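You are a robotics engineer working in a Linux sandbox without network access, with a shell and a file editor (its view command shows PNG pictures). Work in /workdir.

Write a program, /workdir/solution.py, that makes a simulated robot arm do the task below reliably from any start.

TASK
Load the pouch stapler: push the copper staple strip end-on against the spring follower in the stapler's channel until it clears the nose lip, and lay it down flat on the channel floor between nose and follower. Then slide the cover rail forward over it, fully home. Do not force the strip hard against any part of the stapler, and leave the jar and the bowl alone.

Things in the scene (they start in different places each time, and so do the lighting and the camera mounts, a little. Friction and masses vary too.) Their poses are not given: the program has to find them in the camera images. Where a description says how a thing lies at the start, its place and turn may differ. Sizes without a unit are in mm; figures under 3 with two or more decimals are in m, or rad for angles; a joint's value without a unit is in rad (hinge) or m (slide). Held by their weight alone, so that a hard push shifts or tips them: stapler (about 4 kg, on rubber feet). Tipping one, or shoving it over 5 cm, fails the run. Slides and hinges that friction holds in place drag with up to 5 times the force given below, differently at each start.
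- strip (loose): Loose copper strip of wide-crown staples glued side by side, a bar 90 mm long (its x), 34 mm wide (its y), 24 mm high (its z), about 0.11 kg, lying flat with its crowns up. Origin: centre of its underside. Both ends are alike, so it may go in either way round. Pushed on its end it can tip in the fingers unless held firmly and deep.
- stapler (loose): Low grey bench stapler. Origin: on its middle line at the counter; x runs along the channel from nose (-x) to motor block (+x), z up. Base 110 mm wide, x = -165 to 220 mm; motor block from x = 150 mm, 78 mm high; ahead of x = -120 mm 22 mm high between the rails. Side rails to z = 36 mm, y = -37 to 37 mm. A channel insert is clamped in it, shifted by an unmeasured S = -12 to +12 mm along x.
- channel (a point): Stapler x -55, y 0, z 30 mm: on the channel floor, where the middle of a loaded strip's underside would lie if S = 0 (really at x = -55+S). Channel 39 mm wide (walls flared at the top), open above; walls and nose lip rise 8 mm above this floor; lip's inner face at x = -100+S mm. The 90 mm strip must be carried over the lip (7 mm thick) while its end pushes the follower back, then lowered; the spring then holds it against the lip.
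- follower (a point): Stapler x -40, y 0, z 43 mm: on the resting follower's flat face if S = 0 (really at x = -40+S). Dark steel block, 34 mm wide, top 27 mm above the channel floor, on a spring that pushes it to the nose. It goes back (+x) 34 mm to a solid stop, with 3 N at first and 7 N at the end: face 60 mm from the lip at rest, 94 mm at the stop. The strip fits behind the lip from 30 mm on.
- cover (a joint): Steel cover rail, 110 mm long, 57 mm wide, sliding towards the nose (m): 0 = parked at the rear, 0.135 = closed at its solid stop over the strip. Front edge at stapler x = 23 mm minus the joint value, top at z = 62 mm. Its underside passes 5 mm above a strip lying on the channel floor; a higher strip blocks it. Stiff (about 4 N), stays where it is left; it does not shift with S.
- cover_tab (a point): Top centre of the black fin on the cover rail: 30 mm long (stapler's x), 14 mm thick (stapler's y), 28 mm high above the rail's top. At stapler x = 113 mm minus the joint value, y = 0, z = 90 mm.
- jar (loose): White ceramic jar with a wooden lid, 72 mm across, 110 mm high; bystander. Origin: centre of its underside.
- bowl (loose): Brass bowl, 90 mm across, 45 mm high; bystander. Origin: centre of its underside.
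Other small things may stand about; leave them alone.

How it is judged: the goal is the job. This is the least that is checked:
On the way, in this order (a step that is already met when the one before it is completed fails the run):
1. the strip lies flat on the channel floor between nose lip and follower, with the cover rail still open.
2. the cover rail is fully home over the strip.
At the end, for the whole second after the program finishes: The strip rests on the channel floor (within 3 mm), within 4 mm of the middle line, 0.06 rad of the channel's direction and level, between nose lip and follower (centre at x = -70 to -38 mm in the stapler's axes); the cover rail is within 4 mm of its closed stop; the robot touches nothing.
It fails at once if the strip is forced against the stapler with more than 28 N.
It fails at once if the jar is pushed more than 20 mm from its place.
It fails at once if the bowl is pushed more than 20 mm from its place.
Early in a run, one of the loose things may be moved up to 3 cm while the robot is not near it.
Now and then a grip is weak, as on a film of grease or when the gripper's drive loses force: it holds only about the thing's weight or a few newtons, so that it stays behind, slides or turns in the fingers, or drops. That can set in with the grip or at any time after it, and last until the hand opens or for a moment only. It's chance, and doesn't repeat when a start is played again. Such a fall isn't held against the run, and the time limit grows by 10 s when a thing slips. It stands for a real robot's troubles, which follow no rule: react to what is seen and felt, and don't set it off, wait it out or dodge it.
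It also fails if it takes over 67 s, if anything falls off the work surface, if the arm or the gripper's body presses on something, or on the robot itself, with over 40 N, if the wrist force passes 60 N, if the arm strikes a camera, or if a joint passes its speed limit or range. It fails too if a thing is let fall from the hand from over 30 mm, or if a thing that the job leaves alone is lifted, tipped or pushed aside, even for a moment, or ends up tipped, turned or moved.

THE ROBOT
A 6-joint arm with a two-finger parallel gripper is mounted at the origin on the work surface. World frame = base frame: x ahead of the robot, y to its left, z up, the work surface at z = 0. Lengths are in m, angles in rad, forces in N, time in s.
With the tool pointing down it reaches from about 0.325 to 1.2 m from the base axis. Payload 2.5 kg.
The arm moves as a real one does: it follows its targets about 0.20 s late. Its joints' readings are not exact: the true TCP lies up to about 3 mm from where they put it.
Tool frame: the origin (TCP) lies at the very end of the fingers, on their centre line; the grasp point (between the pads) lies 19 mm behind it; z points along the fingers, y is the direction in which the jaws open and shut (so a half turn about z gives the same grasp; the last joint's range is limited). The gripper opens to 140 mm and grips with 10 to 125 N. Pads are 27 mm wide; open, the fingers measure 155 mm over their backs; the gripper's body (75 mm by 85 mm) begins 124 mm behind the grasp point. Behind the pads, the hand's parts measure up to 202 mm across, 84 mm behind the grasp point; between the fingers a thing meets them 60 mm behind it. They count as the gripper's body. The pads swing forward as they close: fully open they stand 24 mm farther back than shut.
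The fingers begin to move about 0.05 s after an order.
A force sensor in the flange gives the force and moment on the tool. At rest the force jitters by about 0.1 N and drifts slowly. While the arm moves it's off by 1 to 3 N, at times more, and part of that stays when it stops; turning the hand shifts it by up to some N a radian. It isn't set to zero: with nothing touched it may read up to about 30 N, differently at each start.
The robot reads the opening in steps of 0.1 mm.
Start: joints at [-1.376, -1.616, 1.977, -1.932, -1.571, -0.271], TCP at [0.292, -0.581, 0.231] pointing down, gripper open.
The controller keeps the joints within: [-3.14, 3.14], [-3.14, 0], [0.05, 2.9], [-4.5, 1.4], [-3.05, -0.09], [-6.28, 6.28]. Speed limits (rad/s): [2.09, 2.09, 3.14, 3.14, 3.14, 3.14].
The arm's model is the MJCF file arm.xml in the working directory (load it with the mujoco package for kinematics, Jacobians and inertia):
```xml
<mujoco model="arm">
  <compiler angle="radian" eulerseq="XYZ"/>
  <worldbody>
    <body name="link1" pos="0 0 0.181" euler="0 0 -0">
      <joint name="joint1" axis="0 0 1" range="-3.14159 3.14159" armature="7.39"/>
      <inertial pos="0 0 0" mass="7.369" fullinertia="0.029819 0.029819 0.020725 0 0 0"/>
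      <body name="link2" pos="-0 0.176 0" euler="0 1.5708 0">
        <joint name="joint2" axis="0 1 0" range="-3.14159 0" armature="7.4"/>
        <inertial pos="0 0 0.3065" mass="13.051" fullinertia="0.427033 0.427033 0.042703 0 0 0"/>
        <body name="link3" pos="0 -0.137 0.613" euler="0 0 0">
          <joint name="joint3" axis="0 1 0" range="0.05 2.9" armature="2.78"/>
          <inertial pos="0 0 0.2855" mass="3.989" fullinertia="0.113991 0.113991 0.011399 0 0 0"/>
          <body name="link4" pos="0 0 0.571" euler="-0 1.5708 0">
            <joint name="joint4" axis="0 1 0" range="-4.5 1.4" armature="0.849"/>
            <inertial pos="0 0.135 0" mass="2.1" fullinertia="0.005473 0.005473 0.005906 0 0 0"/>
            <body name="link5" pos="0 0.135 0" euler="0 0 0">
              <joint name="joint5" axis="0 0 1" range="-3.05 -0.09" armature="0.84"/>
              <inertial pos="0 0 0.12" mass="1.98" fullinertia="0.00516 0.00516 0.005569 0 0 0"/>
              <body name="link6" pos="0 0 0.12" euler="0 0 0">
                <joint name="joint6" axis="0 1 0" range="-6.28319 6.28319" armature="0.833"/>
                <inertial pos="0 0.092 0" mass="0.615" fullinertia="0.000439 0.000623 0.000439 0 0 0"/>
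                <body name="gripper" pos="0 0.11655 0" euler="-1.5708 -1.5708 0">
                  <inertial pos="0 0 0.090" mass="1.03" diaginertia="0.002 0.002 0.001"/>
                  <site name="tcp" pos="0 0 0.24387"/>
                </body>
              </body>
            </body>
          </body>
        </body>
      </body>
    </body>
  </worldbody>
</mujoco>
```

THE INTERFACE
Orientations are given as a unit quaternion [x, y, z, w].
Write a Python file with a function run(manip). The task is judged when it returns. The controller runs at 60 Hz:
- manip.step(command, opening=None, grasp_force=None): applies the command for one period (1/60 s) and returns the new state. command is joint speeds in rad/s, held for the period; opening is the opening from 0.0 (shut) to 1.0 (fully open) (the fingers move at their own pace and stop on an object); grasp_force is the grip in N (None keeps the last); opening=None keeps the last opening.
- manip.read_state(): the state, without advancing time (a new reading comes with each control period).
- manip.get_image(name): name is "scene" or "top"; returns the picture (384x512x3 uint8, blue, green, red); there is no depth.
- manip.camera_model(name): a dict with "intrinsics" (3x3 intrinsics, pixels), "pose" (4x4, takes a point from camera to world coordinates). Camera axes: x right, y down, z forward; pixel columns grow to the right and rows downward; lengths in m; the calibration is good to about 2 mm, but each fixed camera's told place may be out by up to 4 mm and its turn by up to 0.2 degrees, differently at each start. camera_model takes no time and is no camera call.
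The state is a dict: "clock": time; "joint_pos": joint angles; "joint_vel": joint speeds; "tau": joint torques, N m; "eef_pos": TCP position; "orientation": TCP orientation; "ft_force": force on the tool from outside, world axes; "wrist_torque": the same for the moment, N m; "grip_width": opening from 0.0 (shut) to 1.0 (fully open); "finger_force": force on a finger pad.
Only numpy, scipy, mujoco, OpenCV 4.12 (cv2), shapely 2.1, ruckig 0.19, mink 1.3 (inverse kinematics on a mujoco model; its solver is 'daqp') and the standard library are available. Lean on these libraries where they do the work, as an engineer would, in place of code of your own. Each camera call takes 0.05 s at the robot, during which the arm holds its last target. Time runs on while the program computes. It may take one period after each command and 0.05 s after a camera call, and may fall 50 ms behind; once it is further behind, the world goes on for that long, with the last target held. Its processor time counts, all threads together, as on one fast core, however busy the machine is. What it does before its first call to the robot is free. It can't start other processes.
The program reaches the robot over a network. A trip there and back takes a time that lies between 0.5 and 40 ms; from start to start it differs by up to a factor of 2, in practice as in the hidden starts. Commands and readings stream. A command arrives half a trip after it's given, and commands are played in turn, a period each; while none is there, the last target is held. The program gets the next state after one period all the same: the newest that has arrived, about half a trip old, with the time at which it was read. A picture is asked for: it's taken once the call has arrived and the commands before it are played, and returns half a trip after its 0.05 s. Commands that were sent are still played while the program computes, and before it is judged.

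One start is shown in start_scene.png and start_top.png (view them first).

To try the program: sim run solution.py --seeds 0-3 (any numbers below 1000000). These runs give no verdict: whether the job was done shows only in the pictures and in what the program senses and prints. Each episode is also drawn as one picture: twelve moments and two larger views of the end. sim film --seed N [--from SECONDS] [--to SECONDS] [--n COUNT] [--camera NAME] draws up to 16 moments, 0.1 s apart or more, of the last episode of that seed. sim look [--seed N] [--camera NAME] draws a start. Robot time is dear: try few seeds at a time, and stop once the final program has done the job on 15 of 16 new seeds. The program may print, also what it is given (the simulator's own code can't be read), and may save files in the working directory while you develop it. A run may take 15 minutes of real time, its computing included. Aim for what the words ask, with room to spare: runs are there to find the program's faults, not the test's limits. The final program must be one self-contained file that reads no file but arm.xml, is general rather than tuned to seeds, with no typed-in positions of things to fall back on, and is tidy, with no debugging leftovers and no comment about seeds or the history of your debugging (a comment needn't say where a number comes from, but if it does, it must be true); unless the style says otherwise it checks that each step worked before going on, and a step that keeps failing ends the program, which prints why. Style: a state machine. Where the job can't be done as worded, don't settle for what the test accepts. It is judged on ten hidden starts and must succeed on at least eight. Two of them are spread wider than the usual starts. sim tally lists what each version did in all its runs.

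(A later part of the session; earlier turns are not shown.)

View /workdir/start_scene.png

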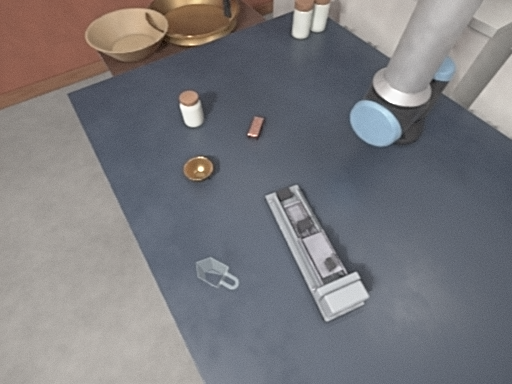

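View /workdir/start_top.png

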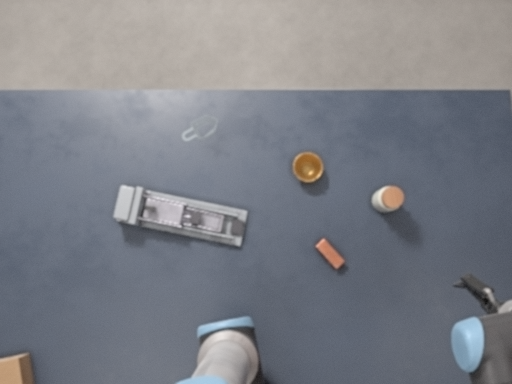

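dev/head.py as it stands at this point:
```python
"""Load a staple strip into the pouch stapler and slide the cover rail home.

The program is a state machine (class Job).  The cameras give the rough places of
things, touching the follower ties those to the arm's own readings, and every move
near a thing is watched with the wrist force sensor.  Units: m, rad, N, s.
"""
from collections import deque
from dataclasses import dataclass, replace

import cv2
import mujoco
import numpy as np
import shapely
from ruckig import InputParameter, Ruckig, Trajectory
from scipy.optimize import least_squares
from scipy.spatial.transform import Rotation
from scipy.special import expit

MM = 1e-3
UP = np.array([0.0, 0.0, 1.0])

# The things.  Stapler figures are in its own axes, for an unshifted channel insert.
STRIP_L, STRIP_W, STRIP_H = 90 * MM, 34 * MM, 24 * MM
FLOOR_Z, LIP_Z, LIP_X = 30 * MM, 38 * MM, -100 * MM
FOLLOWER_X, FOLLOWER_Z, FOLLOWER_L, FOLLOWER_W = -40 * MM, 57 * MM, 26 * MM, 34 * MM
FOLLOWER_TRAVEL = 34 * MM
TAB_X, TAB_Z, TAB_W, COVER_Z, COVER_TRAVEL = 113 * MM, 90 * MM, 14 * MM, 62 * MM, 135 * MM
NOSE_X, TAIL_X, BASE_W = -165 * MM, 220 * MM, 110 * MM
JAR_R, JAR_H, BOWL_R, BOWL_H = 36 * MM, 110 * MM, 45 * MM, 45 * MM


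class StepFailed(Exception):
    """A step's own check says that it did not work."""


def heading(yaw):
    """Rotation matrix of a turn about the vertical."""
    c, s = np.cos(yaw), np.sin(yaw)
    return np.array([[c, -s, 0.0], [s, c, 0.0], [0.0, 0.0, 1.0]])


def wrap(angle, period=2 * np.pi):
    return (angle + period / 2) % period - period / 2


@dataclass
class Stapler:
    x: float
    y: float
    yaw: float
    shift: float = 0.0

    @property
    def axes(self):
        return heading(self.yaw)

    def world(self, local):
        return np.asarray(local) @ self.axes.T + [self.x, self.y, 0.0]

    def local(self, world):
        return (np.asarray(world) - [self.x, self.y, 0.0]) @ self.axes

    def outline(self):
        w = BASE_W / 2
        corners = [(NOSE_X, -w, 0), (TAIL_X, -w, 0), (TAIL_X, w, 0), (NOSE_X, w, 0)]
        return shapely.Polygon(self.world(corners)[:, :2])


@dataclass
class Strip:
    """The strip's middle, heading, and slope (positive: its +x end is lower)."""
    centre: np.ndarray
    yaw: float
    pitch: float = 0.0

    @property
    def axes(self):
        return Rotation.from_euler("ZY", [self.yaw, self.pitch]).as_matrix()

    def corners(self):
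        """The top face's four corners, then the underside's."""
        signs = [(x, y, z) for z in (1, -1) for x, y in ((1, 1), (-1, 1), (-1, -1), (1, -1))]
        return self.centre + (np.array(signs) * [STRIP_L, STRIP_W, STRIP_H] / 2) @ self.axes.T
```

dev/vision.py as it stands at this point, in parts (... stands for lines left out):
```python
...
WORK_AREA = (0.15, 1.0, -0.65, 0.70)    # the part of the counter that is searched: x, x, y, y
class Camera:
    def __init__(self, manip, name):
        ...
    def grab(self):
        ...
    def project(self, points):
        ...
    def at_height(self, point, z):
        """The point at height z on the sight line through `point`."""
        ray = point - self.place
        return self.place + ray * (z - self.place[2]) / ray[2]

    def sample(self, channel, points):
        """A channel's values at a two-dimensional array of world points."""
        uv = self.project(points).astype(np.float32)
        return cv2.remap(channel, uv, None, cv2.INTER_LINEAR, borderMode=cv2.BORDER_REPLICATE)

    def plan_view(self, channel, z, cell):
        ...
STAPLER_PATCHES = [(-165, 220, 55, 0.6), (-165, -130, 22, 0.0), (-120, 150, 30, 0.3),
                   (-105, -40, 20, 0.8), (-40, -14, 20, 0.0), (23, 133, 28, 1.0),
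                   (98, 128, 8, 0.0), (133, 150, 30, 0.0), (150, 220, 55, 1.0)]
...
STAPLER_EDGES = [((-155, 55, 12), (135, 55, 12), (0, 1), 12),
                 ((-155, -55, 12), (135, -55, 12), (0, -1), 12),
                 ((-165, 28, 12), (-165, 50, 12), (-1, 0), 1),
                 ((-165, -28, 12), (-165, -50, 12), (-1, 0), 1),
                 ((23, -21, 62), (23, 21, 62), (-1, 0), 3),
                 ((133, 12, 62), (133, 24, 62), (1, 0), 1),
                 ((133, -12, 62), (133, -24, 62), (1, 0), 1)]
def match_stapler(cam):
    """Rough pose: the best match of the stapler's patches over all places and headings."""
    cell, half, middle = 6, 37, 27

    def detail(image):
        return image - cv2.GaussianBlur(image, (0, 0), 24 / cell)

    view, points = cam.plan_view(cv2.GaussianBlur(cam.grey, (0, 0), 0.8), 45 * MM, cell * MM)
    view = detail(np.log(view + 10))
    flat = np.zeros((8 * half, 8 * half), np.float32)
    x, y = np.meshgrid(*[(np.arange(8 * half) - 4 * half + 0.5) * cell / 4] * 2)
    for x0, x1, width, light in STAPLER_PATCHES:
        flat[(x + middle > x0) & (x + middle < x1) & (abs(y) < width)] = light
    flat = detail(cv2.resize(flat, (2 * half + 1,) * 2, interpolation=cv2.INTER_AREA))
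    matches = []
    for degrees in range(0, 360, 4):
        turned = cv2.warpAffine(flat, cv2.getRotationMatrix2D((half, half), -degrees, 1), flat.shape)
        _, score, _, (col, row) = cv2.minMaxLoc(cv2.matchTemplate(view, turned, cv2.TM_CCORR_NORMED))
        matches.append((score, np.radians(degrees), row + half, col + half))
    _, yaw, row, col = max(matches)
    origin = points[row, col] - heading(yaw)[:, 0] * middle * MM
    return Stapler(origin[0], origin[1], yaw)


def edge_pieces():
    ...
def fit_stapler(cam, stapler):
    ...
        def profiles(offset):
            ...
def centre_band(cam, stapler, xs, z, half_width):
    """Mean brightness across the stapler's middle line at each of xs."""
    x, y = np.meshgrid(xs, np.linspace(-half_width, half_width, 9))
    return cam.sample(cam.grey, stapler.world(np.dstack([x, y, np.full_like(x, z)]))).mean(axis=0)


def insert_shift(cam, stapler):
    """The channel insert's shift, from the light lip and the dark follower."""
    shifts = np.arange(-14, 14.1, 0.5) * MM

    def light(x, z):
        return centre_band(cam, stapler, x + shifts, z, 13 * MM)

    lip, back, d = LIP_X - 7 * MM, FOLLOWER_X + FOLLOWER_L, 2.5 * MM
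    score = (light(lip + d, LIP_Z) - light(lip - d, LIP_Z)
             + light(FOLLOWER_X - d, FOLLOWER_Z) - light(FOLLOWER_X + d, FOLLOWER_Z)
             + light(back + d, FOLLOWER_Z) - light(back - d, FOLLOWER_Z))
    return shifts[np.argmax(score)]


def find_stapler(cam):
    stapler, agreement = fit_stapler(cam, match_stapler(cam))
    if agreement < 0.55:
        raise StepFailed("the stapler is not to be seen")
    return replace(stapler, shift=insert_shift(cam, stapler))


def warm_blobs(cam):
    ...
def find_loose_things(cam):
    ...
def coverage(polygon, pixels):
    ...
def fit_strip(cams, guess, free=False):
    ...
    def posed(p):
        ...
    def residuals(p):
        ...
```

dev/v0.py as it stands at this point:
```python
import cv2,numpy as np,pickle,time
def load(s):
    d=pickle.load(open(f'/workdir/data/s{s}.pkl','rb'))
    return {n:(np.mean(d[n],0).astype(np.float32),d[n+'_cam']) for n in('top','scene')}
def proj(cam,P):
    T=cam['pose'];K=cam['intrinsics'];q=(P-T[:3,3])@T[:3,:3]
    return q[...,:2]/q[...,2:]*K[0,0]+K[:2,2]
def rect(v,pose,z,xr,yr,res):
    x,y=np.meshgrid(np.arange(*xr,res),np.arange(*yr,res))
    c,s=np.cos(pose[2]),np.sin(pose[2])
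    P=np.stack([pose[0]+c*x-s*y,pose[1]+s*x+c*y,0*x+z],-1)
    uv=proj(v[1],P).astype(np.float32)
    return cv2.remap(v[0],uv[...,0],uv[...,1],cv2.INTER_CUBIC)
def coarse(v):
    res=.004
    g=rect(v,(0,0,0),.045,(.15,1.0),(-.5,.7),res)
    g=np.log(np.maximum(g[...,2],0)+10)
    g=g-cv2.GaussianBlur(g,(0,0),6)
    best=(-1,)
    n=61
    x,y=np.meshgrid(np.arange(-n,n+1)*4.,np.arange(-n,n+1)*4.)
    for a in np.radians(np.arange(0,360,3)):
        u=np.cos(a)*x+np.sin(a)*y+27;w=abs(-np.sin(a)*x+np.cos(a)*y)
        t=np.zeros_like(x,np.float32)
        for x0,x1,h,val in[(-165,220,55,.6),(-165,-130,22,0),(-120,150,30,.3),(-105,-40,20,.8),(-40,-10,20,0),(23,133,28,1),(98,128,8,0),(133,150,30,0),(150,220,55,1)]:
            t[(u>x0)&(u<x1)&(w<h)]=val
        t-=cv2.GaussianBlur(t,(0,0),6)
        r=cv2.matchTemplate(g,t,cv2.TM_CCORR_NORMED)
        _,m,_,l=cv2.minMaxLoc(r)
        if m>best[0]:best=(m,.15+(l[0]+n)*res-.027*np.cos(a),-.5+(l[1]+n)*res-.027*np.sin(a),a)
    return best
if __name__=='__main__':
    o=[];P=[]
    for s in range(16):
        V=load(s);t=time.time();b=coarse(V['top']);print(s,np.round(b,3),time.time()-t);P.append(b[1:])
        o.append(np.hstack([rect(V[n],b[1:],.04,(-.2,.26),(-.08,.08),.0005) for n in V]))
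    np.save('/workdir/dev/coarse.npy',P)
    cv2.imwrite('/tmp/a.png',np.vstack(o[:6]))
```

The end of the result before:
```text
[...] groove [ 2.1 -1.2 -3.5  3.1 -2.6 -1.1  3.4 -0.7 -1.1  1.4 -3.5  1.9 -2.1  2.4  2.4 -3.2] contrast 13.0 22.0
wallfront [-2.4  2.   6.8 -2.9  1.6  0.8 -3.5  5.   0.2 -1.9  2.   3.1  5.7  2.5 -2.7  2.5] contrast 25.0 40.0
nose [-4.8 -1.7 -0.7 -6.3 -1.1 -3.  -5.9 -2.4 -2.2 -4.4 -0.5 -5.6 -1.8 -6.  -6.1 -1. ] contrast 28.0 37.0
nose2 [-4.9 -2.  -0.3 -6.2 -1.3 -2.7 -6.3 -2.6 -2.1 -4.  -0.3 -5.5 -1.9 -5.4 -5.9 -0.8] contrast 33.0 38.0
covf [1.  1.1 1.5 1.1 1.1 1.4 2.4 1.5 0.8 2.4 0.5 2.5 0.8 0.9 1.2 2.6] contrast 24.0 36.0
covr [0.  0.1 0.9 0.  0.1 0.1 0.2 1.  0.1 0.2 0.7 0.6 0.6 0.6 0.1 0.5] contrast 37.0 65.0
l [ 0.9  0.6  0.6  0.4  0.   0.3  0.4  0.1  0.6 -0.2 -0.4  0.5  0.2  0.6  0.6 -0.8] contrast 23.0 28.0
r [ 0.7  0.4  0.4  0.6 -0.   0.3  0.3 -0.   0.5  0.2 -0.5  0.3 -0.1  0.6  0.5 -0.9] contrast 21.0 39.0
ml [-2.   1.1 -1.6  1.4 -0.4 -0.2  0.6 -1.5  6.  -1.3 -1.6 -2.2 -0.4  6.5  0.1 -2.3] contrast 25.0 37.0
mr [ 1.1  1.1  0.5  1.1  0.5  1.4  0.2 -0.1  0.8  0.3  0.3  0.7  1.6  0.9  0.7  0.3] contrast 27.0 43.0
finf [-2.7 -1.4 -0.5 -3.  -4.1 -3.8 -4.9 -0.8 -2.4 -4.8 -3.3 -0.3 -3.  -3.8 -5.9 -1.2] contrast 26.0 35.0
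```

```bash
cd /workdir; cat > solution.py <<'E'
"""Load a staple strip into the pouch stapler and slide the cover rail home.

The program is a state machine (class Job).  The top camera gives the places of things,
touching the follower ties those to the arm's own readings, and the loading itself is
done by feel.  Units: m, rad, N, s.
"""
import itertools
from collections import Counter, deque
from dataclasses import dataclass, replace

import cv2
import mink
import mujoco
import numpy as np
import shapely
from ruckig import InputParameter, Ruckig, Trajectory
from scipy.optimize import least_squares
from scipy.special import expit

MM = 1e-3
UP = np.array([0.0, 0.0, 1.0])

# The things.  Stapler figures are in its own axes, for an unshifted channel insert.
STRIP_L, STRIP_W, STRIP_H = 90 * MM, 34 * MM, 24 * MM
FLOOR_Z, LIP_Z, LIP_X = 30 * MM, 38 * MM, -100 * MM
FOLLOWER_X, FOLLOWER_Z, FOLLOWER_L, FOLLOWER_W = -40 * MM, 57 * MM, 26 * MM, 34 * MM
FOLLOWER_TRAVEL, SPRING_FIRST, SPRING_LAST = 34 * MM, 3.0, 7.0
COVER_X, COVER_L, COVER_Z, COVER_TRAVEL = 23 * MM, 110 * MM, 62 * MM, 135 * MM
TAB_X, TAB_L, TAB_W, TAB_Z = 113 * MM, 30 * MM, 14 * MM, 90 * MM
NOSE_X, TAIL_X, BASE_W = -165 * MM, 220 * MM, 110 * MM
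JAR_R, JAR_H, BOWL_R, BOWL_H = 36 * MM, 110 * MM, 45 * MM, 45 * MM

# The hand.
FULL_OPENING, PAD_W, PAD_T = 140 * MM, 27 * MM, 7.5 * MM
LINK_Z, LINK_W, LINK_OUT = 55 * MM, 42 * MM, 36 * MM   # finger links: above the tips, wide, beyond a pad
LIGHT_GRIP, FIRM_GRIP = 10.0, 90.0

# Heights of the fingertips.
TRAVEL_Z = 145 * MM                 # clears everything on the counter
GRIP_Z = 10 * MM                    # above the strip's underside: deep, yet clear of the channel's walls
CARRY_Z = LIP_Z + 14 * MM + GRIP_Z  # low, so that a strip that drops stays crowns up
PUSH_Z = LIP_Z + 5 * MM + GRIP_Z
TOUCH_SPEED = 8 * MM                # for meeting something solid


class StepFailed(Exception):
    """A step's check says that it did not work.  `resume` may name the state to go on from."""

    def __init__(self, reason, resume=None):
        super().__init__(reason)
        self.resume = resume


# ---------------------------------------------------------------- geometry

def heading(yaw):
    """Rotation matrix of a turn about the vertical."""
    c, s = np.cos(yaw), np.sin(yaw)
    return np.array([[c, -s, 0.0], [s, c, 0.0], [0.0, 0.0, 1.0]])


def wrap(angle, period=2 * np.pi):
    return (angle + period / 2) % period - period / 2


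@dataclass
class Frame:
    """Axes that stand on the counter."""
    x: float
    y: float
    yaw: float

    @property
    def axes(self):
        return heading(self.yaw)

    def world(self, local):
        return np.asarray(local) @ self.axes.T + [self.x, self.y, 0.0]

    def local(self, world):
        return (np.asarray(world) - [self.x, self.y, 0.0]) @ self.axes

    def box(self, x0, x1, y0, y1):
        return shapely.Polygon(self.world([(x0, y0, 0), (x1, y0, 0), (x1, y1, 0), (x0, y1, 0)])[:, :2])

    def centred_box(self, length, width):
        return self.box(-length / 2, length / 2, -width / 2, width / 2)

    def distance(self, other):
        return np.hypot(self.x - other.x, self.y - other.y)


@dataclass
class Stapler(Frame):
    shift: float = 0.0      # of the channel insert
    cover: float = 0.0      # travel of the cover rail

    def outline(self):
        return self.box(NOSE_X, TAIL_X, -BASE_W / 2, BASE_W / 2)

    def solids(self):
        """Base, rails, follower, and cover with motor block, each as (outline, height)."""
        return [(self.outline(), 18 * MM),
                (self.box(NOSE_X, TAIL_X, -37 * MM, 37 * MM), LIP_Z),
                (self.box(FOLLOWER_X + self.shift, COVER_X, -FOLLOWER_W / 2, FOLLOWER_W / 2), FOLLOWER_Z),
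                (self.box(COVER_X - self.cover, TAIL_X, -BASE_W / 2, BASE_W / 2), TAB_Z)]

    def moved_from(self, other):
        return self.distance(other) > 2.5 * MM or abs(wrap(self.yaw - other.yaw)) > 0.015


@dataclass
class Strip(Frame):
    z: float = 0.0          # of its underside

    def corners(self):
        """The top face's four corners, then the underside's."""
        return self.world([(x * STRIP_L / 2, y * STRIP_W / 2, z) for z in (self.z + STRIP_H, self.z)
                           for x, y in ((1, 1), (-1, 1), (-1, -1), (1, -1))])

    def outline(self):
        return self.centred_box(STRIP_L, STRIP_W)


def clearance(parts, solids):
    """Least gap between parts (outline, underside) and solids (outline, height) that reach them."""
    return min((part.distance(solid) for part, underside in parts for solid, height in solids
                if height > underside - 2 * MM), default=np.inf)


def hand_parts(frame, z, opening):
    """The pads and the finger links as (outline, underside), with the fingertips at height z."""
    inner, outer = opening / 2, opening / 2 + PAD_T
    return [(frame.box(-PAD_W / 2, PAD_W / 2, inner, outer), z),
            (frame.box(-PAD_W / 2, PAD_W / 2, -outer, -inner), z),
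            (frame.centred_box(LINK_W, opening + 2 * LINK_OUT), z + LINK_Z)]


def plan_grasp(strip, solids):
    """The deepest, most central grip with room around it: (offset along the strip, tip height, opening)."""
    options = []
    heights = [z for z in (GRIP_Z, 21 * MM, LIP_Z + 3 * MM) if z < strip.z + STRIP_H - 6 * MM]
    for offset, z, opening in itertools.product(np.arange(-24, 25, 8) * MM, heights,
                                                np.array([66, 56, 48]) * MM):
        frame = Frame(*strip.world([offset, 0, 0])[:2], strip.yaw)
        room = clearance(hand_parts(frame, z, opening), solids)
        if room > 2 * MM:
            play = (opening - STRIP_W) / 2
            merit = min(room, play, 10 * MM) + 0.05 * play - 0.15 * abs(offset) - z
            options.append((merit, offset, z, opening))
    if not options:
        raise StepFailed("there is no room for the fingers beside the strip")
    return max(options)[1:]


def arc(start, end):
    """A path between two poses (x, y, z, yaw) that swings round the arm's base."""
    a, b = (np.array([np.hypot(*p[:2]), np.arctan2(p[1], p[0]), *p[2:]]) for p in (start, end))

    def path(s):
        radius, bearing, z, yaw = a + s * (b - a)
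        return np.array([radius * np.cos(bearing), radius * np.sin(bearing), z, yaw])

    return path


# ---------------------------------------------------------------- vision

WORK_AREA = (0.15, 1.0, -0.65, 0.70)    # the part of the counter that is searched: x, x, y, y

# The stapler's light and dark patches in mm: from x, to x, half width, brightness.
STAPLER_PATCHES = [(-165, 220, 55, 0.6), (-165, -130, 22, 0.0), (-120, 150, 30, 0.3),
                   (-105, -40, 20, 0.8), (-40, -14, 20, 0.0), (23, 133, 28, 1.0),
                   (98, 128, 8, 0.0), (133, 150, 30, 0.0), (150, 220, 55, 1.0)]

# Its clear, fixed edges in mm: start, end, direction from light to dark, number of pieces.
STAPLER_EDGES = [((-155, 55, 12), (135, 55, 12), (0, 1), 12),
                 ((-155, -55, 12), (135, -55, 12), (0, -1), 12),
                 ((-165, 28, 12), (-165, 50, 12), (-1, 0), 2),
                 ((-165, -28, 12), (-165, -50, 12), (-1, 0), 2),
                 ((213.5, -38, 74), (213.5, 38, 74), (1, 0), 4)]


class Camera:
    def __init__(self, manip, name):
        self.manip, self.name = manip, name
        model = manip.camera_model(name)
        self.intrinsics = np.array(model["intrinsics"], float)
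        pose = np.array(model["pose"], float)
        self.rotation, self.place = pose[:3, :3], pose[:3, 3]
        self.grey = self.warmth = None

    def grab(self):
        image = self.manip.get_image(self.name).astype(np.float32)
        self.grey = (image[..., 1] + image[..., 2]) / 2
        self.warmth = image[..., 2] - image[..., 0]    # high on copper, brass and wood

    def project(self, points):
        p = (points - self.place) @ (self.rotation @ self.intrinsics.T)
        return p[..., :2] / p[..., 2:]

    def at_height(self, point, z):
        """The point at height z on the sight line through `point`."""
        ray = point - self.place
        return self.place + ray * (z - self.place[2]) / ray[2]

    def sample(self, channel, points):
        """A channel's values at a two-dimensional array of world points."""
        uv = self.project(points).astype(np.float32)
        return cv2.remap(channel, uv, None, cv2.INTER_LINEAR, borderMode=cv2.BORDER_REPLICATE)

    def plan_view(self, channel, z, cell):
        """The work area at height z, seen from straight above (columns along x, rows along y)."""
        to_world = np.array([[cell, 0, WORK_AREA[0]], [0, cell, WORK_AREA[2]], [0, 0, z]])
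        to_world[:, 2] -= self.place
        size = [int(np.ptp(span) / cell) for span in (WORK_AREA[:2], WORK_AREA[2:])]
        return cv2.warpPerspective(channel, self.intrinsics @ self.rotation.T @ to_world, size,
                                   flags=cv2.INTER_LINEAR | cv2.WARP_INVERSE_MAP,
                                   borderMode=cv2.BORDER_REPLICATE)


def plan_point(col, row, z, cell):
    return np.array([WORK_AREA[0] + col * cell, WORK_AREA[2] + row * cell, z])


def match_stapler(cam):
    """Rough pose: the best match of the stapler's patches over all places and headings."""
    cell, half, middle = 6, 37, 27      # mm per cell, half the template in cells, its middle's x in mm

    def detail(image):
        return image - cv2.GaussianBlur(image, (0, 0), 24 / cell)

    view = cam.plan_view(cv2.GaussianBlur(cam.grey, (0, 0), 0.8), 45 * MM, cell * MM)
    view = detail(np.log(view + 10))
    size = 2 * half + 1
    x, y = np.meshgrid(*[np.linspace(-size * cell / 2, size * cell / 2, 3 * size)] * 2)
    template = np.zeros(x.shape, np.float32)
    for x0, x1, width, light in STAPLER_PATCHES:
        template[(x + middle > x0) & (x + middle < x1) & (abs(y) < width)] = light
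    template = detail(cv2.resize(template, (size, size), interpolation=cv2.INTER_AREA))
    matches = []
    for degrees in range(0, 360, 4):
        turned = cv2.warpAffine(template, cv2.getRotationMatrix2D((half, half), -degrees, 1), (size, size))
        _, score, _, (col, row) = cv2.minMaxLoc(cv2.matchTemplate(view, turned, cv2.TM_CCORR_NORMED))
        matches.append((score, np.radians(degrees), col + half, row + half))
    _, yaw, col, row = max(matches)
    origin = plan_point(col, row, 0.0, cell * MM) - heading(yaw)[:, 0] * middle * MM
    return Stapler(origin[0], origin[1], yaw)


def fit_stapler(cam, stapler):
    """Refine a pose on the stapler's edges, and check that enough of them agree with it."""
    points = np.concatenate([np.linspace(start, end, 6 * count).reshape(count, 6, 3) * MM
                             for start, end, _, count in STAPLER_EDGES])
    normals = np.concatenate([[(*normal, 0.0)] * count for _, _, normal, count in STAPLER_EDGES])
    jacobian = np.column_stack([normals[:, :2], np.cross(points.mean(axis=1), normals)[:, 2]])

    def profiles(across):
        grid = stapler.world(points[:, :, None] + normals[:, None, None] * across[:, None])
        return cam.sample(cam.grey, grid.reshape(-1, len(across), 3)).reshape(grid.shape[:3]).mean(axis=1)

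    for reach in (12 * MM, 7 * MM, 5 * MM, 4 * MM):
        across = np.linspace(-reach, reach, 41)
        fall = profiles(across - 2 * MM) - profiles(across + 2 * MM)
        peak = np.maximum(fall - 0.7 * fall.max(axis=1, keepdims=True), 0)
        offsets = peak @ across / (peak.sum(axis=1) + 1e-9)
        clear = fall.max(axis=1) > 6
        step = least_squares(lambda p: clear * (jacobian @ p - offsets) / MM, np.zeros(3),
                             loss="soft_l1", f_scale=0.5).x
        x, y, _ = stapler.world([step[0], step[1], 0.0])
        stapler = replace(stapler, x=x, y=y, yaw=stapler.yaw + step[2])
    agrees = clear & (abs(jacobian @ step - offsets) < 1.5 * MM)
    ends = normals[:, 0] != 0
    if agrees[~ends].mean() < 0.6 or agrees[ends].mean() < 0.35:
        raise StepFailed("the stapler is not to be seen")
    return stapler


def brightness(cam, stapler, xs, z, half_width):
    """Mean brightness across the stapler's middle line at each of xs."""
    x, y = np.meshgrid(xs, np.linspace(-half_width, half_width, 9))
    return cam.sample(cam.grey, stapler.world(np.dstack([x, y, np.full_like(x, z)]))).mean(axis=0)


def rise(cam, stapler, xs, z, half_width):
    """How much lighter the stapler gets across each of xs, going to its rear."""
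    return (brightness(cam, stapler, xs + 2.5 * MM, z, half_width)
            - brightness(cam, stapler, xs - 2.5 * MM, z, half_width))


def insert_shift(cam, stapler):
    """The channel insert's shift, from the light lip and the dark follower."""
    shifts = np.arange(-13, 13.1, 0.5) * MM
    score = (rise(cam, stapler, LIP_X - 7 * MM + shifts, LIP_Z, 13 * MM)
             - rise(cam, stapler, FOLLOWER_X + shifts, FOLLOWER_Z, 13 * MM)
             + rise(cam, stapler, FOLLOWER_X + FOLLOWER_L + shifts, FOLLOWER_Z, 13 * MM))
    return shifts[np.argmax(score)]


def cover_travel(cam, stapler):
    """The cover rail's travel, from its light top, its two ends and its dark fin."""
    travels = np.arange(-3, 139, 0.5) * MM
    top = np.min([brightness(cam, stapler, COVER_X + x * MM - travels, COVER_Z, 15 * MM)
                  for x in (15, 30, 45)], axis=0)
    fin = np.max([brightness(cam, stapler, TAB_X + x * MM - travels, TAB_Z, 3 * MM)
                  for x in (-7, 0, 7)], axis=0)
    ends = (rise(cam, stapler, COVER_X - travels, COVER_Z, 22 * MM)
            - rise(cam, stapler, COVER_X + COVER_L - travels, COVER_Z, 22 * MM))
    return travels[np.argmax(top - fin + ends)]


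def find_loose_things(cam):
    """A first guess of the strip (or None), and the round bystanders as (outline, height)."""
    cell = 2.5 * MM
    warm = (cam.plan_view(cam.warmth, STRIP_H, cell) > 35).astype(np.uint8)
    strips, bystanders = [], []
    for contour in cv2.findContours(warm, cv2.RETR_EXTERNAL, cv2.CHAIN_APPROX_NONE)[0]:
        m = cv2.moments(contour)
        if not 900 * MM**2 < m["m00"] * cell**2 < 14000 * MM**2:
            continue
        middle = plan_point(m["m10"] / m["m00"], m["m01"] / m["m00"], STRIP_H, cell)
        spread, axes = np.linalg.eigh([[m["mu20"], m["mu11"]], [m["mu11"], m["mu02"]]])
        width, length = np.sqrt(12 * spread / m["m00"]) * cell
        if length > 1.6 * width and 60 * MM < length < 115 * MM:
            strip = Strip(middle[0], middle[1], np.arctan2(axes[1, 1], axes[0, 1]))
            strips.append((abs(length - STRIP_L) + abs(width - STRIP_W), strip))
        elif width > 35 * MM:
            radius, height = (BOWL_R, BOWL_H) if width > 70 * MM else (JAR_R, JAR_H)
            bystanders.append((shapely.Point(cam.at_height(middle, height)[:2]).buffer(radius), height))
    return min(strips, key=lambda s: s[0])[1] if strips else None, bystanders


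def coverage(polygon, pixels):
    """How far each pixel is covered by the hull of a polygon, with the picture's blur."""
    hull = polygon[cv2.convexHull(polygon.astype(np.float32), returnPoints=False)[:, 0]]
    sides = np.roll(hull, -1, axis=0) - hull
    inward = sides[:, ::-1] * [-1, 1] / np.linalg.norm(sides, axis=1, keepdims=True)
    return expit((pixels @ inward.T - (hull * inward).sum(axis=1)).min(axis=1) / 0.6)


def fit_strip(cam, guess):
    """Fit the strip's box to the warm pixels.  Also gives the share of their contrast it explains."""
    mask = np.zeros(cam.warmth.shape, np.uint8)
    cv2.fillConvexPoly(mask, cv2.convexHull(cam.project(guess.corners()).round().astype(np.int32)), 1)
    rows, cols = np.nonzero(cv2.dilate(mask, np.ones((9, 9), np.uint8)))
    if len(rows) < 100:
        return guess, 0.0
    pixels, values = np.column_stack([cols, rows]), cam.warmth[rows, cols]
    values = (values - values.mean()) / (values.std() + 1e-6)

    def posed(p):
        return replace(guess, x=guess.x + p[0] * MM, y=guess.y + p[1] * MM, yaw=guess.yaw + p[2] / 50)

    def residuals(p):
        uv = cam.project(posed(p).corners())
        top = coverage(uv[:4], pixels)
        shades = np.column_stack([np.ones(len(pixels)), top, coverage(uv, pixels) - top])
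        weights = np.linalg.solve(shades.T @ shades + 1e-3 * np.eye(3), shades.T @ values)
        return shades @ [weights[0], *np.maximum(weights[1:], 0)] - values

    fit = least_squares(residuals, np.zeros(3), xtol=1e-3, ftol=1e-4, max_nfev=15)
    return posed(fit.x), 1 - np.mean(fit.fun**2)


# ---------------------------------------------------------------- the arm

class Arm:
    """Moves the downward-pointing hand.  A pose is (x, y, z, yaw) of the fingertips."""

    PERIOD = 1 / 60
    LEAD = 0.13         # the targets run this far ahead, which takes up most of the arm's lag
    LEVER = 0.35        # from the point that the wrist's moment is given about to the fingertips
    BUMP = 25.0         # a force that no move should meet unawares
    SPEED_LIMITS = 0.85 * np.array([2.09, 2.09, 3.14, 3.14, 3.14, 3.14])

    def __init__(self, manip):
        model = mujoco.MjModel.from_xml_path("arm.xml")
        self.target = mink.Configuration(model)
        self.task = mink.FrameTask("tcp", "site", position_cost=1.0, orientation_cost=0.5)
        self.limits = [mink.ConfigurationLimit(model),
                       mink.VelocityLimit(model, {f"joint{i + 1}": limit
                                                  for i, limit in enumerate(self.SPEED_LIMITS)})]
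        self.manip = manip
        self.state = manip.read_state()
        self.target.update(np.array(self.state["joint_pos"]))
        tcp = self.target.get_transform_frame_to_world("tcp", "site")
        self.goal = np.array([*tcp.translation(), tcp.rotation().compute_yaw_radians()])
        self.offset = np.zeros(3)       # what the top camera sees, less what the joints read
        self.opening, self.grip = FULL_OPENING, LIGHT_GRIP
        self.readings = deque([self.raw_force()], maxlen=8)
        self.zero = self.readings[0]

    @property
    def position(self):
        return np.array(self.state["eef_pos"]) + self.offset

    @property
    def width(self):
        return self.state["grip_width"] * FULL_OPENING

    @property
    def force(self):
        """Force on the fingertips since the last tare."""
        return self.readings[-1] - self.zero

    def raw_force(self):
        """The sideways parts come from the wrist's moment, which is steadier than its force."""
        moment = self.state["wrist_torque"]
        return np.array([-moment[1] / self.LEVER, moment[0] / self.LEVER, self.state["ft_force"][2]])

    def pads_touch(self):
        return self.state["finger_force"] > 0.7

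    def tare(self):
        self.zero = np.mean(self.readings, axis=0)

    def correct(self, change):
        """Add to the offset without moving the arm."""
        self.offset = self.offset + change
        self.goal = self.goal + [*change, 0.0]

    def tick(self, goal=None):
        goal = self.goal if goal is None else goal
        aim = goal + (goal - self.goal) * self.LEAD / self.PERIOD
        self.goal = goal
        down = mink.SO3.from_rpy_radians(np.pi, 0.0, aim[3])
        self.task.set_target(mink.SE3.from_rotation_and_translation(down, aim[:3] - self.offset))
        speeds = mink.solve_ik(self.target, [self.task], self.PERIOD, "daqp", 1e-8, limits=self.limits)
        self.target.integrate_inplace(speeds, self.PERIOD)
        self.state = self.manip.step(speeds, self.opening / FULL_OPENING, self.grip)
        self.readings.append(self.raw_force())

    def wait(self, seconds):
        for _ in range(round(seconds / self.PERIOD)):
            self.tick()

    def settle(self):
        """Wait until the arm has caught up with its goal."""
        for _ in range(40):
            if np.linalg.norm(self.position - self.goal[:3]) < 0.3 * MM:
                return
            self.tick()

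    def halt(self, direction):
        """Stop where the hand is now along `direction`, dropping what it still lags by."""
        behind = (self.goal[:3] - self.position) @ direction
        self.goal = self.goal - [*(max(behind, 0.0) * direction), 0.0]
        self.tick()

    def follow(self, path, speed, accel, until=None, steer=None):
        """Run along path(0..1).  Gives the position at which `until()` became true, else None.

        `steer()` gives a velocity that is added to the path.
        """
        span = path(1.0) - path(0.0)
        length = max(np.linalg.norm(span[:3]), 0.25 * abs(span[3]), 1e-5)
        plan, profile = InputParameter(1), Trajectory(1)
        plan.current_position, plan.target_position = [0.0], [length]
        plan.max_velocity, plan.max_acceleration, plan.max_jerk = [speed], [accel], [12 * accel]
        Ruckig(1).calculate(plan, profile)
        drift, first = np.zeros(4), self.force
        for n in range(1, int(profile.duration / self.PERIOD) + 7):
            s = profile.at_time(min(n * self.PERIOD, profile.duration))[0][0] / length
            if steer:
                drift[:3] += steer() * self.PERIOD
            self.tick(path(s) + drift)
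            bumped = np.linalg.norm(self.force) > max(self.BUMP, np.linalg.norm(first) + 10)
            if bumped or (until and until()):
                place, lag = self.position, self.goal[:3] - self.position
                self.halt((span[:3] if until else lag) / (np.linalg.norm(span[:3] if until else lag) + 1e-9))
                if bumped:
                    raise StepFailed("the hand bumped into something")
                return place
        return None

    def move(self, point, speed=0.25, accel=1.0, until=None, steer=None):
        """Move the fingertips in a straight line."""
        start, end = self.goal, np.array([*point, self.goal[3]])
        return self.follow(lambda s: start + s * (end - start), speed, accel, until, steer)

    def move_by(self, shift, **options):
        return self.move(self.goal[:3] + shift, **options)

    def move_to_height(self, z, **options):
        return self.move([*self.goal[:2], z], **options)

    def travel(self, point, yaw):
        """Rise above everything and swing the empty hand over a point."""
        if self.goal[2] < TRAVEL_Z - MM:
            self.move_to_height(TRAVEL_Z, speed=0.4, accel=2.0)
        self.follow(arc(self.goal, np.array([*point[:2], max(point[2], TRAVEL_Z), yaw])), 0.65, 1.6)

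    def nearest_yaw(self, yaw):
        """Of the hand's headings that give the same grip, the nearest one that the wrist can take."""
        yaw = self.goal[3] + wrap(yaw - self.goal[3], np.pi)
        return yaw - np.pi * np.sign(yaw) if abs(yaw) > 1.25 * np.pi else yaw

    def set_hand(self, opening, grip=LIGHT_GRIP, wait=True):
        """Order an opening, and wait until the fingers have stopped."""
        self.opening, self.grip = opening, grip
        widths = deque(maxlen=8)
        for _ in range(70 if wait else 0):
            self.tick()
            widths.append(self.width)
            if abs(self.width - opening) < 0.5 * MM or (len(widths) == 8 and np.ptp(widths) < 0.3 * MM):
                return

    def holds(self, width):
        return abs(self.width - width) < 4 * MM


# ---------------------------------------------------------------- the job

class Job:
    """Each state is a method that checks its own work and returns the next state."""

    MAX_FAILURES = 4    # of any one state

    def __init__(self, manip):
        self.arm = Arm(manip)
        self.top, self.side = Camera(manip, "top"), Camera(manip, "scene")
        self.lookout = self.arm.goal.copy()     # here the arm hides nothing from the cameras
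        self.stapler = self.strip = self.side_view = self.first_place = None
        self.bystanders = []
        self.calibrated = False
        self.grip_offset = 0.0                  # from the fingers to the strip's middle, along the hand's x
        self.seat_refused = False

    def run(self):
        recovery = {self.probe: self.survey, self.pick: self.survey, self.carry: self.survey,
                    self.push: self.withdraw, self.lower: self.withdraw, self.withdraw: self.survey,
                    self.set_down: self.survey, self.seat: self.survey, self.survey: self.survey,
                    self.close_cover: self.inspect, self.inspect: self.inspect}
        failures, state = Counter(), self.survey
        while state:
            print(f"{self.arm.state['clock']:5.1f} s  {state.__name__}")
            try:
                state = state()
            except StepFailed as failure:
                print(f"         failed: {failure}")
                failures[state] += 1
                if failures[state] >= self.MAX_FAILURES:
                    print(f"Giving up: '{state.__name__}' keeps failing: {failure}")
                    return
                state = failure.resume or recovery[state]
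        print("The strip is loaded and the cover rail is home.")

    # ------------------------------------------------ helpers

    def solids(self):
        return self.stapler.solids() + self.bystanders

    def force(self):
        """Force on the fingertips in the stapler's axes."""
        return self.arm.force @ self.stapler.axes

    def go_to_lookout(self):
        arm = self.arm
        if np.linalg.norm(arm.goal[:2] - self.lookout[:2]) > 0.05:
            if arm.pads_touch():
                arm.set_hand(arm.width + 14 * MM)
            arm.travel([*self.lookout[:2], TRAVEL_Z], arm.goal[3])
        arm.wait(0.1)

    def come_down_on_stapler(self, x, z, opening):
        """Bring the empty hand to a place on the stapler's middle line."""
        arm, point = self.arm, self.stapler.world([x, 0, z])
        arm.set_hand(opening, wait=False)
        arm.travel(point, arm.nearest_yaw(self.stapler.yaw))
        arm.settle()
        if arm.move(point, until=arm.pads_touch) is not None:
            raise StepFailed("the fingers met something on the way down")

    def strip_ahead(self):
        """How far the held strip reaches beyond the fingers, towards the follower."""
        return STRIP_L / 2 + self.grip_offset * np.sign(np.cos(self.arm.goal[3] - self.stapler.yaw))

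    def strip_lost(self):
        return not self.arm.holds(STRIP_W)

    def check_held(self):
        if self.strip_lost():
            raise StepFailed("the strip is no longer in the fingers", self.survey)

    def route_clearance(self, poses):
        gaps = []
        for start, end in itertools.pairwise(poses):
            for x, y, z, yaw in map(arc(start, end), np.linspace(0.05, 1, 20)):
                hand = Frame(x, y, yaw)
                strip = Strip(*hand.world([self.grip_offset, 0, 0])[:2], yaw)
                parts = [(strip.outline(), z - GRIP_Z - 5 * MM), hand_parts(hand, z, STRIP_W)[-1]]
                gaps.append(clearance(parts, self.solids()))
        return min(gaps)

    def carry_to(self, point, yaw):
        """Take the strip to a place at carrying height: low if there is room, else over everything."""
        arm = self.arm
        start, end = np.array([*arm.goal[:2], CARRY_Z, arm.goal[3]]), np.array([*point[:2], CARRY_Z, yaw])
        sidesteps = [start + [*(0.06 * heading(a)[:2, 0]), 0, 0] for a in np.arange(0, 6, np.pi / 3)]
        sidesteps = sorted((p for p in sidesteps if np.hypot(*p[:2]) > 0.34),
                           key=lambda p: np.linalg.norm(p - end))
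        high = np.array([0, 0, TRAVEL_Z - CARRY_Z, 0])
        routes = ([start, end], *([start, p, end] for p in sidesteps))
        route = next((r for r in routes if self.route_clearance(r) > 10 * MM), [start + high, end + high, end])
        arm.move(route[0][:3], speed=0.12, accel=0.6, until=self.strip_lost)
        for pose in route[1:]:
            self.check_held()
            arm.follow(arc(arm.goal, pose), 0.3, 0.7, until=self.strip_lost)
        self.check_held()

    # ------------------------------------------------ states

    def survey(self):
        """Find everything from the lookout, and decide what the strip needs."""
        self.go_to_lookout()
        self.top.grab()
        stapler = fit_stapler(self.top, match_stapler(self.top))
        strip, self.bystanders = find_loose_things(self.top)
        if not self.calibrated or (self.first_place is None and stapler.moved_from(self.stapler)):
            self.stapler = replace(stapler, shift=insert_shift(self.top, stapler),
                                   cover=cover_travel(self.top, stapler))
            return self.probe
        if stapler.moved_from(self.stapler):
            self.stapler = replace(self.stapler, x=stapler.x, y=stapler.y, yaw=stapler.yaw)
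        if strip is None:
            raise StepFailed("the strip is not to be seen")

        middle = shapely.Point(strip.x, strip.y)
        strip.z = max((h for solid, h in self.stapler.solids()[:2] if solid.contains(middle)), default=0.0)
        self.strip, quality = fit_strip(self.top, strip)
        if quality < 0.6:
            raise StepFailed("the strip is not clearly seen")
        self.first_place = self.first_place or self.strip
        self.side.grab()
        side_view, quality = fit_strip(self.side, self.strip)
        self.side_view = side_view if quality > 0.85 else None

        x, y, _ = self.stapler.local([self.strip.x, self.strip.y, 0])
        in_channel = abs(x - (LIP_X + self.stapler.shift + STRIP_L / 2)) < 4 * MM and abs(y) < 4 * MM
        return self.seat if in_channel and not self.seat_refused else self.pick

    def probe(self):
        """Touch the follower's face, side and top to tie the arm's readings to the picture."""
        arm, stapler = self.arm, self.stapler
        along, across = stapler.axes.T[:2]
        face = FOLLOWER_X + stapler.shift
        self.calibrated = False
        arm.correct(-arm.offset)

        self.come_down_on_stapler(face - PAD_W / 2 - 45 * MM, LIP_Z + 8 * MM, 0.0)
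        touch = arm.move_by(along * 65 * MM, speed=50 * MM, until=arm.pads_touch)
        error = np.inf if touch is None else face - PAD_W / 2 - stapler.local(touch)[0]
        if abs(error) > 18 * MM:
            arm.move_by(-along * 10 * MM)
            raise StepFailed("the follower is not where it was seen")
        arm.correct(along * error)

        arm.move(stapler.world([face - PAD_W / 2 - 3 * MM, 0, arm.goal[2]]))
        arm.set_hand(FOLLOWER_W + 28 * MM)
        if arm.move(stapler.world([face + FOLLOWER_L / 2 - 3 * MM, 0, arm.goal[2]]), speed=0.1,
                    until=arm.pads_touch) is not None:
            arm.move_by(-along * 15 * MM)
            raise StepFailed("the fingers did not pass the follower's sides")
        arm.wait(0.2)
        arm.tare()
        while not arm.pads_touch() and abs(self.force()[1]) < 0.7:
            if arm.opening < FOLLOWER_W - 6 * MM:
                raise StepFailed("the follower is not between the fingers")
            arm.opening -= 30 * MM * arm.PERIOD
            arm.tick()
        gap, side = max(arm.width - FOLLOWER_W, 0.0) / 2, np.sign(self.force()[1])
        arm.set_hand(arm.width + 8 * MM)
        arm.correct(-across * side * gap)

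        arm.move_to_height(FOLLOWER_Z + 7 * MM)
        arm.set_hand(0.0, wait=False)
        arm.move(stapler.world([face + FOLLOWER_L / 2, 0, FOLLOWER_Z + 5 * MM]), speed=0.03)
        arm.set_hand(0.0)
        touch = arm.move_to_height(FOLLOWER_Z - 5 * MM, speed=TOUCH_SPEED, until=arm.pads_touch)
        if touch is None:
            raise StepFailed("the follower's top was not felt")
        arm.correct(UP * (FOLLOWER_Z - touch[2]))
        arm.move_by(UP * 3 * MM)
        self.calibrated = True
        return self.survey

    def pick(self):
        """Grip the strip across its width."""
        arm, strip = self.arm, self.strip
        offset, z, opening = plan_grasp(strip, self.solids())
        point, yaw = strip.world([offset, 0, z]), arm.nearest_yaw(strip.yaw)
        lies_flat = strip.outline().disjoint(self.stapler.outline())
        arm.set_hand(opening, wait=False)
        arm.travel(point, yaw)
        arm.settle()
        if lies_flat and self.side_view:
            self.side.grab()
            now, quality = fit_strip(self.side, self.side_view)
            if quality < 0.6 or now.distance(self.side_view) > 5 * MM:
                raise StepFailed("the strip has moved since it was seen")

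        touch = arm.move_to_height(strip.z + STRIP_H + (6 if lies_flat else 18) * MM, until=arm.pads_touch)
        if touch is None:
            touch = arm.move_to_height(z, speed=(40 if lies_flat else 20) * MM, until=arm.pads_touch)
        if touch is not None:
            arm.move_by(UP * 2 * MM)
            if touch[2] > strip.z + STRIP_H - 8 * MM:
                raise StepFailed("the fingers met something on the way down")
        arm.settle()
        arm.set_hand(0.0, 25.0)
        arm.set_hand(0.0, FIRM_GRIP)
        if not arm.holds(STRIP_W):
            raise StepFailed(f"the fingers closed to {arm.width / MM:.0f} mm, which is not the strip's width")
        self.grip_offset = -offset * np.sign(np.cos(yaw - strip.yaw))
        self.seat_refused = False
        return self.carry if lies_flat and z == GRIP_Z and touch is None else self.set_down

    def carry(self):
        """Bring the strip over the nose lip, in line with the channel."""
        arm = self.arm
        arm.move_to_height(CARRY_Z, speed=0.12, accel=0.6, until=self.strip_lost)
        self.check_held()
        self.top.grab()
        try:
            seen = fit_stapler(self.top, match_stapler(self.top))
        except StepFailed:      # the arm hides it; the push checks the follower's place by touch
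            seen = self.stapler
        if seen.moved_from(self.stapler):
            self.stapler = replace(self.stapler, x=seen.x, y=seen.y, yaw=seen.yaw)

        yaw = arm.nearest_yaw(self.stapler.yaw)
        ahead = STRIP_L / 2 + self.grip_offset * np.sign(np.cos(yaw - self.stapler.yaw))
        self.carry_to(self.stapler.world([FOLLOWER_X + self.stapler.shift - ahead - 18 * MM, 0, 0]), yaw)
        return self.push

    def push(self):
        """Push the follower back to its stop with the strip's end."""
        arm, stapler = self.arm, self.stapler
        along = stapler.axes[:, 0]
        arm.wait(0.3)
        arm.tare()
        if arm.move_to_height(PUSH_Z, speed=14 * MM, until=lambda: self.force()[2] > 6) is not None:
            raise StepFailed("the strip hangs too low in the fingers")

        def resistance():
            return -self.force()[0]

        touch = arm.move_by(along * 28 * MM, speed=30 * MM, accel=0.3,
                            until=lambda: resistance() > SPRING_FIRST / 2 or self.strip_lost())
        self.check_held()
        if touch is None:
            raise StepFailed("the strip did not meet the follower")

        def pushed():
            return (arm.position - touch) @ along

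        def excess():
            share = np.clip(pushed() / FOLLOWER_TRAVEL, 0, 1)
            return resistance() - SPRING_FIRST - share * (SPRING_LAST - SPRING_FIRST)

        def amiss():
            return excess() > 4 or (pushed() > 4 * MM and excess() < -2) or self.strip_lost()

        end = arm.goal[:3] + along * (FOLLOWER_TRAVEL + (touch - arm.goal[:3]) @ along)
        if arm.move(end - along * 3 * MM, speed=30 * MM, accel=0.3, until=amiss) is not None:
            self.check_held()
            raise StepFailed(f"the follower did not give way as a spring does, {pushed() / MM:.0f} mm in")
        spring = resistance()
        stop = arm.move(end + along * 4 * MM, speed=TOUCH_SPEED,
                        until=lambda: resistance() > max(spring, SPRING_LAST) + 2.5 or self.strip_lost())
        self.check_held()
        if stop is None:
            raise StepFailed("the follower's stop was not felt: the strip slides in the fingers")
        arm.move_by(along * ((stop - arm.goal[:3]) @ along - 1.2 * MM), speed=20 * MM)
        return self.lower

    def lower(self):
        """Lay the strip on the channel floor, and let the spring bring it against the lip."""
        arm, stapler = self.arm, self.stapler
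        along, across = stapler.axes.T[:2]
        floor = FLOOR_Z + GRIP_Z
        landing = arm.move_to_height(floor - 2 * MM, speed=TOUCH_SPEED,
                                     until=lambda: self.force()[2] > 8 or self.strip_lost(),
                                     steer=lambda: across * self.force()[1] * 0.3 * MM)
        self.check_held()
        if landing is not None:
            arm.move_to_height(landing[2] + 0.4 * MM, speed=20 * MM)
            if landing[2] > floor + 5.5 * MM:
                raise StepFailed("the strip landed above the channel floor")
        if arm.move_by(-along * 6 * MM, speed=TOUCH_SPEED, until=lambda: self.force()[0] > 0) is None:
            raise StepFailed("the lip does not hold the strip")
        arm.set_hand(STRIP_W + 14 * MM)
        return self.seat

    def seat(self):
        """Press the strip down with the shut fingers, and check the height of its top."""
        arm, top = self.arm, FLOOR_Z + STRIP_H
        middle = LIP_X + self.stapler.shift + STRIP_L / 2
        point = self.stapler.world([middle, 0, top + 8 * MM])
        self.seat_refused = True
        if np.linalg.norm(arm.goal[:2] - point[:2]) > 40 * MM:
            self.come_down_on_stapler(middle, top + 14 * MM, 0.0)
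        else:
            arm.move_to_height(point[2])
            arm.set_hand(0.0, wait=False)
            arm.move(point, speed=0.1)
            arm.set_hand(0.0)
        arm.tare()
        touch = arm.move_to_height(top - 4 * MM, speed=TOUCH_SPEED,
                                   until=lambda: arm.pads_touch() and self.force()[2] > 9)
        arm.move_by(UP * 4 * MM)
        if touch is None or abs(touch[2] - top) > 1.8 * MM:
            raise StepFailed("the strip does not lie flat on the channel floor")
        return self.close_cover

    def close_cover(self):
        """Grip the fin and slide the cover to its stop, bearing down so that the stapler stays put."""
        arm, stapler = self.arm, self.stapler
        along, across = stapler.axes.T[:2]
        point = stapler.world([TAB_X - stapler.cover - 2 * MM, 0, TAB_Z + 12 * MM])
        if np.linalg.norm(arm.goal[:2] - point[:2]) > 0.25:
            arm.travel(point, arm.nearest_yaw(stapler.yaw))
        arm.move_to_height(point[2])
        arm.set_hand(TAB_W + 26 * MM, wait=False)
        arm.move(point)
        arm.set_hand(TAB_W + 26 * MM)
        if arm.move_to_height(COVER_Z + 5 * MM, speed=0.08, until=arm.pads_touch) is not None:
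            raise StepFailed("the fingers met something beside the fin")
        arm.wait(0.2)
        arm.tare()
        arm.set_hand(0.0, LIGHT_GRIP)
        if not arm.holds(TAB_W):
            raise StepFailed("the fin is not between the fingers")
        arm.set_hand(0.0, FIRM_GRIP, wait=False)
        drags = [0.0]

        def steer():
            _, side, down = self.force()
            sink = 0.0 if arm.position[2] < COVER_Z - 2 * MM else 12 - down
            return (across * side - UP * sink) * 0.3 * MM

        def slipped():
            drags.append(self.force()[0])
            return not arm.holds(TAB_W)

        arm.move_by(-along * max(COVER_TRAVEL - stapler.cover - 6 * MM, MM), speed=60 * MM, accel=0.25,
                    until=slipped, steer=steer)
        drag = np.median(drags)
        stop = arm.move_by(-along * 20 * MM, speed=TOUCH_SPEED, steer=steer,
                           until=lambda: slipped() or self.force()[0] > drag + 5)
        held = arm.holds(TAB_W)
        arm.set_hand(TAB_W + 20 * MM)
        if stop is None or not held:
            raise StepFailed("the cover's stop was not felt")
        return self.inspect

    def inspect(self):
        """From the lookout, check that the cover is home."""
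        self.go_to_lookout()
        self.top.grab()
        stapler = fit_stapler(self.top, self.stapler)
        self.stapler = replace(stapler, cover=cover_travel(self.top, stapler))
        short = COVER_TRAVEL - self.stapler.cover
        if short > 3 * MM:
            raise StepFailed(f"the cover is {short / MM:.0f} mm short of home", self.close_cover)
        return None

    def withdraw(self):
        """Take the strip back out of the channel, letting the follower return gently."""
        arm, stapler = self.arm, self.stapler
        self.check_held()
        arm.move_to_height(max(arm.goal[2], PUSH_Z), speed=30 * MM)
        clear = FOLLOWER_X + stapler.shift - self.strip_ahead() - 10 * MM
        arm.move_by(stapler.axes[:, 0] * min(clear - stapler.local(arm.goal[:3])[0], 0.0), speed=0.08,
                    accel=0.5, until=self.strip_lost)
        self.check_held()
        return self.set_down

    def set_down(self):
        """Lay the strip on a free part of the counter, for a fresh grip."""
        arm = self.arm
        steps = np.arange(-0.1, 0.101, 0.02)
        places = sorted(([self.first_place.x + dx, self.first_place.y + dy] for dx in steps for dy in steps),
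                        key=lambda p: np.hypot(p[0] - self.first_place.x, p[1] - self.first_place.y))
        place = max((p for p in places if np.hypot(*p) > 0.38),
                    key=lambda p: min(clearance([(shapely.Point(p), 0.0)], self.solids()), 0.11))
        self.carry_to(place, arm.goal[3])
        arm.move_to_height(GRIP_Z + 25 * MM, speed=0.1)
        arm.set_hand(0.0, LIGHT_GRIP)       # lets a tilted strip swing level as it lands
        arm.tare()
        arm.move_to_height(3 * MM, speed=18 * MM, until=lambda: arm.force[2] > 6)
        arm.set_hand(STRIP_W + 20 * MM)
        return self.survey


def run(manip):
    Job(manip).run()
E
cat > dev/wrap.py <<'E'


import pickle as _p, time as _t, builtins as _b
_run=run
class _Rec:
    def __init__(s,m): s.m=m; s.log=[]; s.imgs=[]; s.job=None; s.tag=''
    def step(s,*a):
        st=s.m.step(*a); j=s.job
        if j: s.log.append((s.tag,st,j.arm.goal.copy(),j.arm.offset.copy(),j.arm.zero.copy(),None if j.stapler is None else dict(vars(j.stapler)),a[1:]))
        return st
    def get_image(s,n):
        im=s.m.get_image(n); s.imgs.append((s.log[-1][1]['clock'] if s.log else 0,n,im)); return im
    def __getattr__(s,k): return getattr(s.m,k)
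def run(manip):
    r=_Rec(manip); j=Job(r); r.job=j; out=[]
    def pr(t):
        if 'failed' not in t: r.tag=t.split()[-1]
        if r.tag=='pick' and 'failed' not in t: t+='  off %s S %.1f cov %.1f'%(np.round(j.arm.offset@j.stapler.axes*1e3,1),j.stapler.shift*1e3,j.stapler.cover*1e3)
        if 'home.' in t: t+=' cover %.1f'%(j.stapler.cover*1e3)
        out.append(t)
    globals()['print']=pr
    if '_hook' in globals(): _hook(j,r)
    try: j.run()
    finally:
        f='logs/%d.pkl'%(_t.time_ns()//1000000%10**8)
        _b.print(' | '.join(' '.join(o.split()) for o in out)); _b.print(f)
        _p.dump(dict(log=r.log,imgs=r.imgs,out=out,cams={n:manip.camera_model(n) for n in('top','scene')}),open(f,'wb'))
E
mkdir -p logs; cat > dev/go.sh <<'E'
cd /workdir; cat solution.py $2 dev/wrap.py > devrun.py; sim run devrun.py --seeds $1
E
cat > dev/tv2.py <<'E'
import sys,pickle,time; sys.path.insert(0,'/workdir')
from solution import *
cv2.setNumThreads(1)
class M:
    def __init__(s,f): s.d=pickle.load(open(f,'rb')); s.i=0
    def camera_model(s,n): return s.d[n+'_cam']
    def get_image(s,n): return s.d[n][s.i]
for s in range(16):
    m=M(f'/workdir/data/s{s}.pkl'); top=Camera(m,'top'); R=[]
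    for m.i in range(4):
        top.grab(); t=time.process_time(); st=fit_stapler(top,match_stapler(top)); st=replace(st,shift=insert_shift(top,st),cover=cover_travel(top,st)); g,by=find_loose_things(top); a,q=fit_strip(top,g); t1=time.process_time(); pg=plan_grasp(a,st.solids()+by); t2=time.process_time()
        R.append([st.x*1e3,st.y*1e3,np.degrees(st.yaw),st.shift*1e3,st.cover*1e3])
    print(s,np.round(np.mean(R,0),1),np.round(np.ptp(R,axis=0),2),round(q,2),[h for _,h in by],np.round(np.array(pg)*1e3),round(t1-t,2),round(t2-t1,2))
E
python dev/tv2.py
```

```text
0 [647.3 243.  114.8  -6.5   3. ] [0.11 0.09 0.03 0.   0.  ] 0.95 [0.045, 0.11] [ 0. 10. 66.] 0.2 0.01
1 [585.1  80.   63.8   5.    8.5] [0.02 0.03 0.02 0.   0.  ] 0.95 [0.045, 0.11] [ 0. 10. 66.] 0.1 0.01
2 [591.8  10.6  68.1   1.    6.4] [0.02 0.06 0.02 0.   0.5 ] 0.96 [0.045, 0.11] [ 0. 10. 66.] 0.11 0.01
3 [500.8 108.9  94.7 -10.5   3. ] [0.06 0.11 0.03 0.   0.  ] 0.95 [0.045, 0.11] [ 0. 10. 66.] 0.11 0.01
4 [452.3 152.4  78.4 -11.4   2. ] [0.07 0.07 0.03 0.5  0.  ] 0.96 [0.045, 0.11] [ 0. 10. 66.] 0.1 0.0
5 [476.5  75.4  67.2   1.    3.5] [0.03 0.03 0.02 0.   0.  ] 0.95 [0.045, 0.11] [ 0. 10. 66.] 0.1 0.01
6 [536.3 118.5  83.6   8.8   6.5] [0.05 0.06 0.04 0.5  0.  ] 0.96 [0.045, 0.11] [ 0. 10. 66.] 0.1 0.01
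7 [535.8 217.5  75.4  -7.2   7.4] [0.03 0.08 0.02 0.5  0.5 ] 0.95 [0.045, 0.11] [ 0. 10. 66.] 0.09 0.01
8 [472.6  12.2 105.8   8.5   2.5] [0.04 0.05 0.05 0.   0.  ] 0.93 [0.045, 0.11] [ 0. 10. 66.] 0.1 0.01
9 [683.5 144.5 105.3   5.2   7. ] [0.08 0.02 0.04 0.5  0.  ] 0.95 [0.045, 0.11] [ 0. 10. 66.] 0.09 0.01
10 [501.   39.4  64.6 -11.    7.5] [0.04 0.07 0.03 0.   0.  ] 0.95 [0.045, 0.11] [ 0. 10. 66.] 0.1 0.01
11 [516.2  68.9  70.9  -1.5   2. ] [0.1  0.09 0.02 0.   0.  ] 0.95 [0.045, 0.11] [ 0. 10. 66.] 0.1 0.01
12 [610.7  21.9  72.7  -4.    1.2] [0.05 0.03 0.03 0.   0.5 ] 0.95 [0.045, 0.11] [ 0. 10. 66.] 0.1 0.01
13 [573.6 172.6  77.4 -11.5   7.2] [0.03 0.04 0.02 0.   0.5 ] 0.95 [0.045, 0.11] [ 0. 10. 66.] 0.1 0.01
14 [5.143e+02 1.336e+02 6.560e+01 1.500e+00 2.000e-01] [0.03 0.1  0.02 0.   0.5 ] 0.95 [0.045, 0.11] [ 0. 10. 66.] 0.1 0.01
15 [537.1 102.7 110.    3.5   3.4] [0.03 0.08 0.02 0.   0.5 ] 0.95 [0.045, 0.11] [ 0. 10. 66.] 0.09 0.01
```

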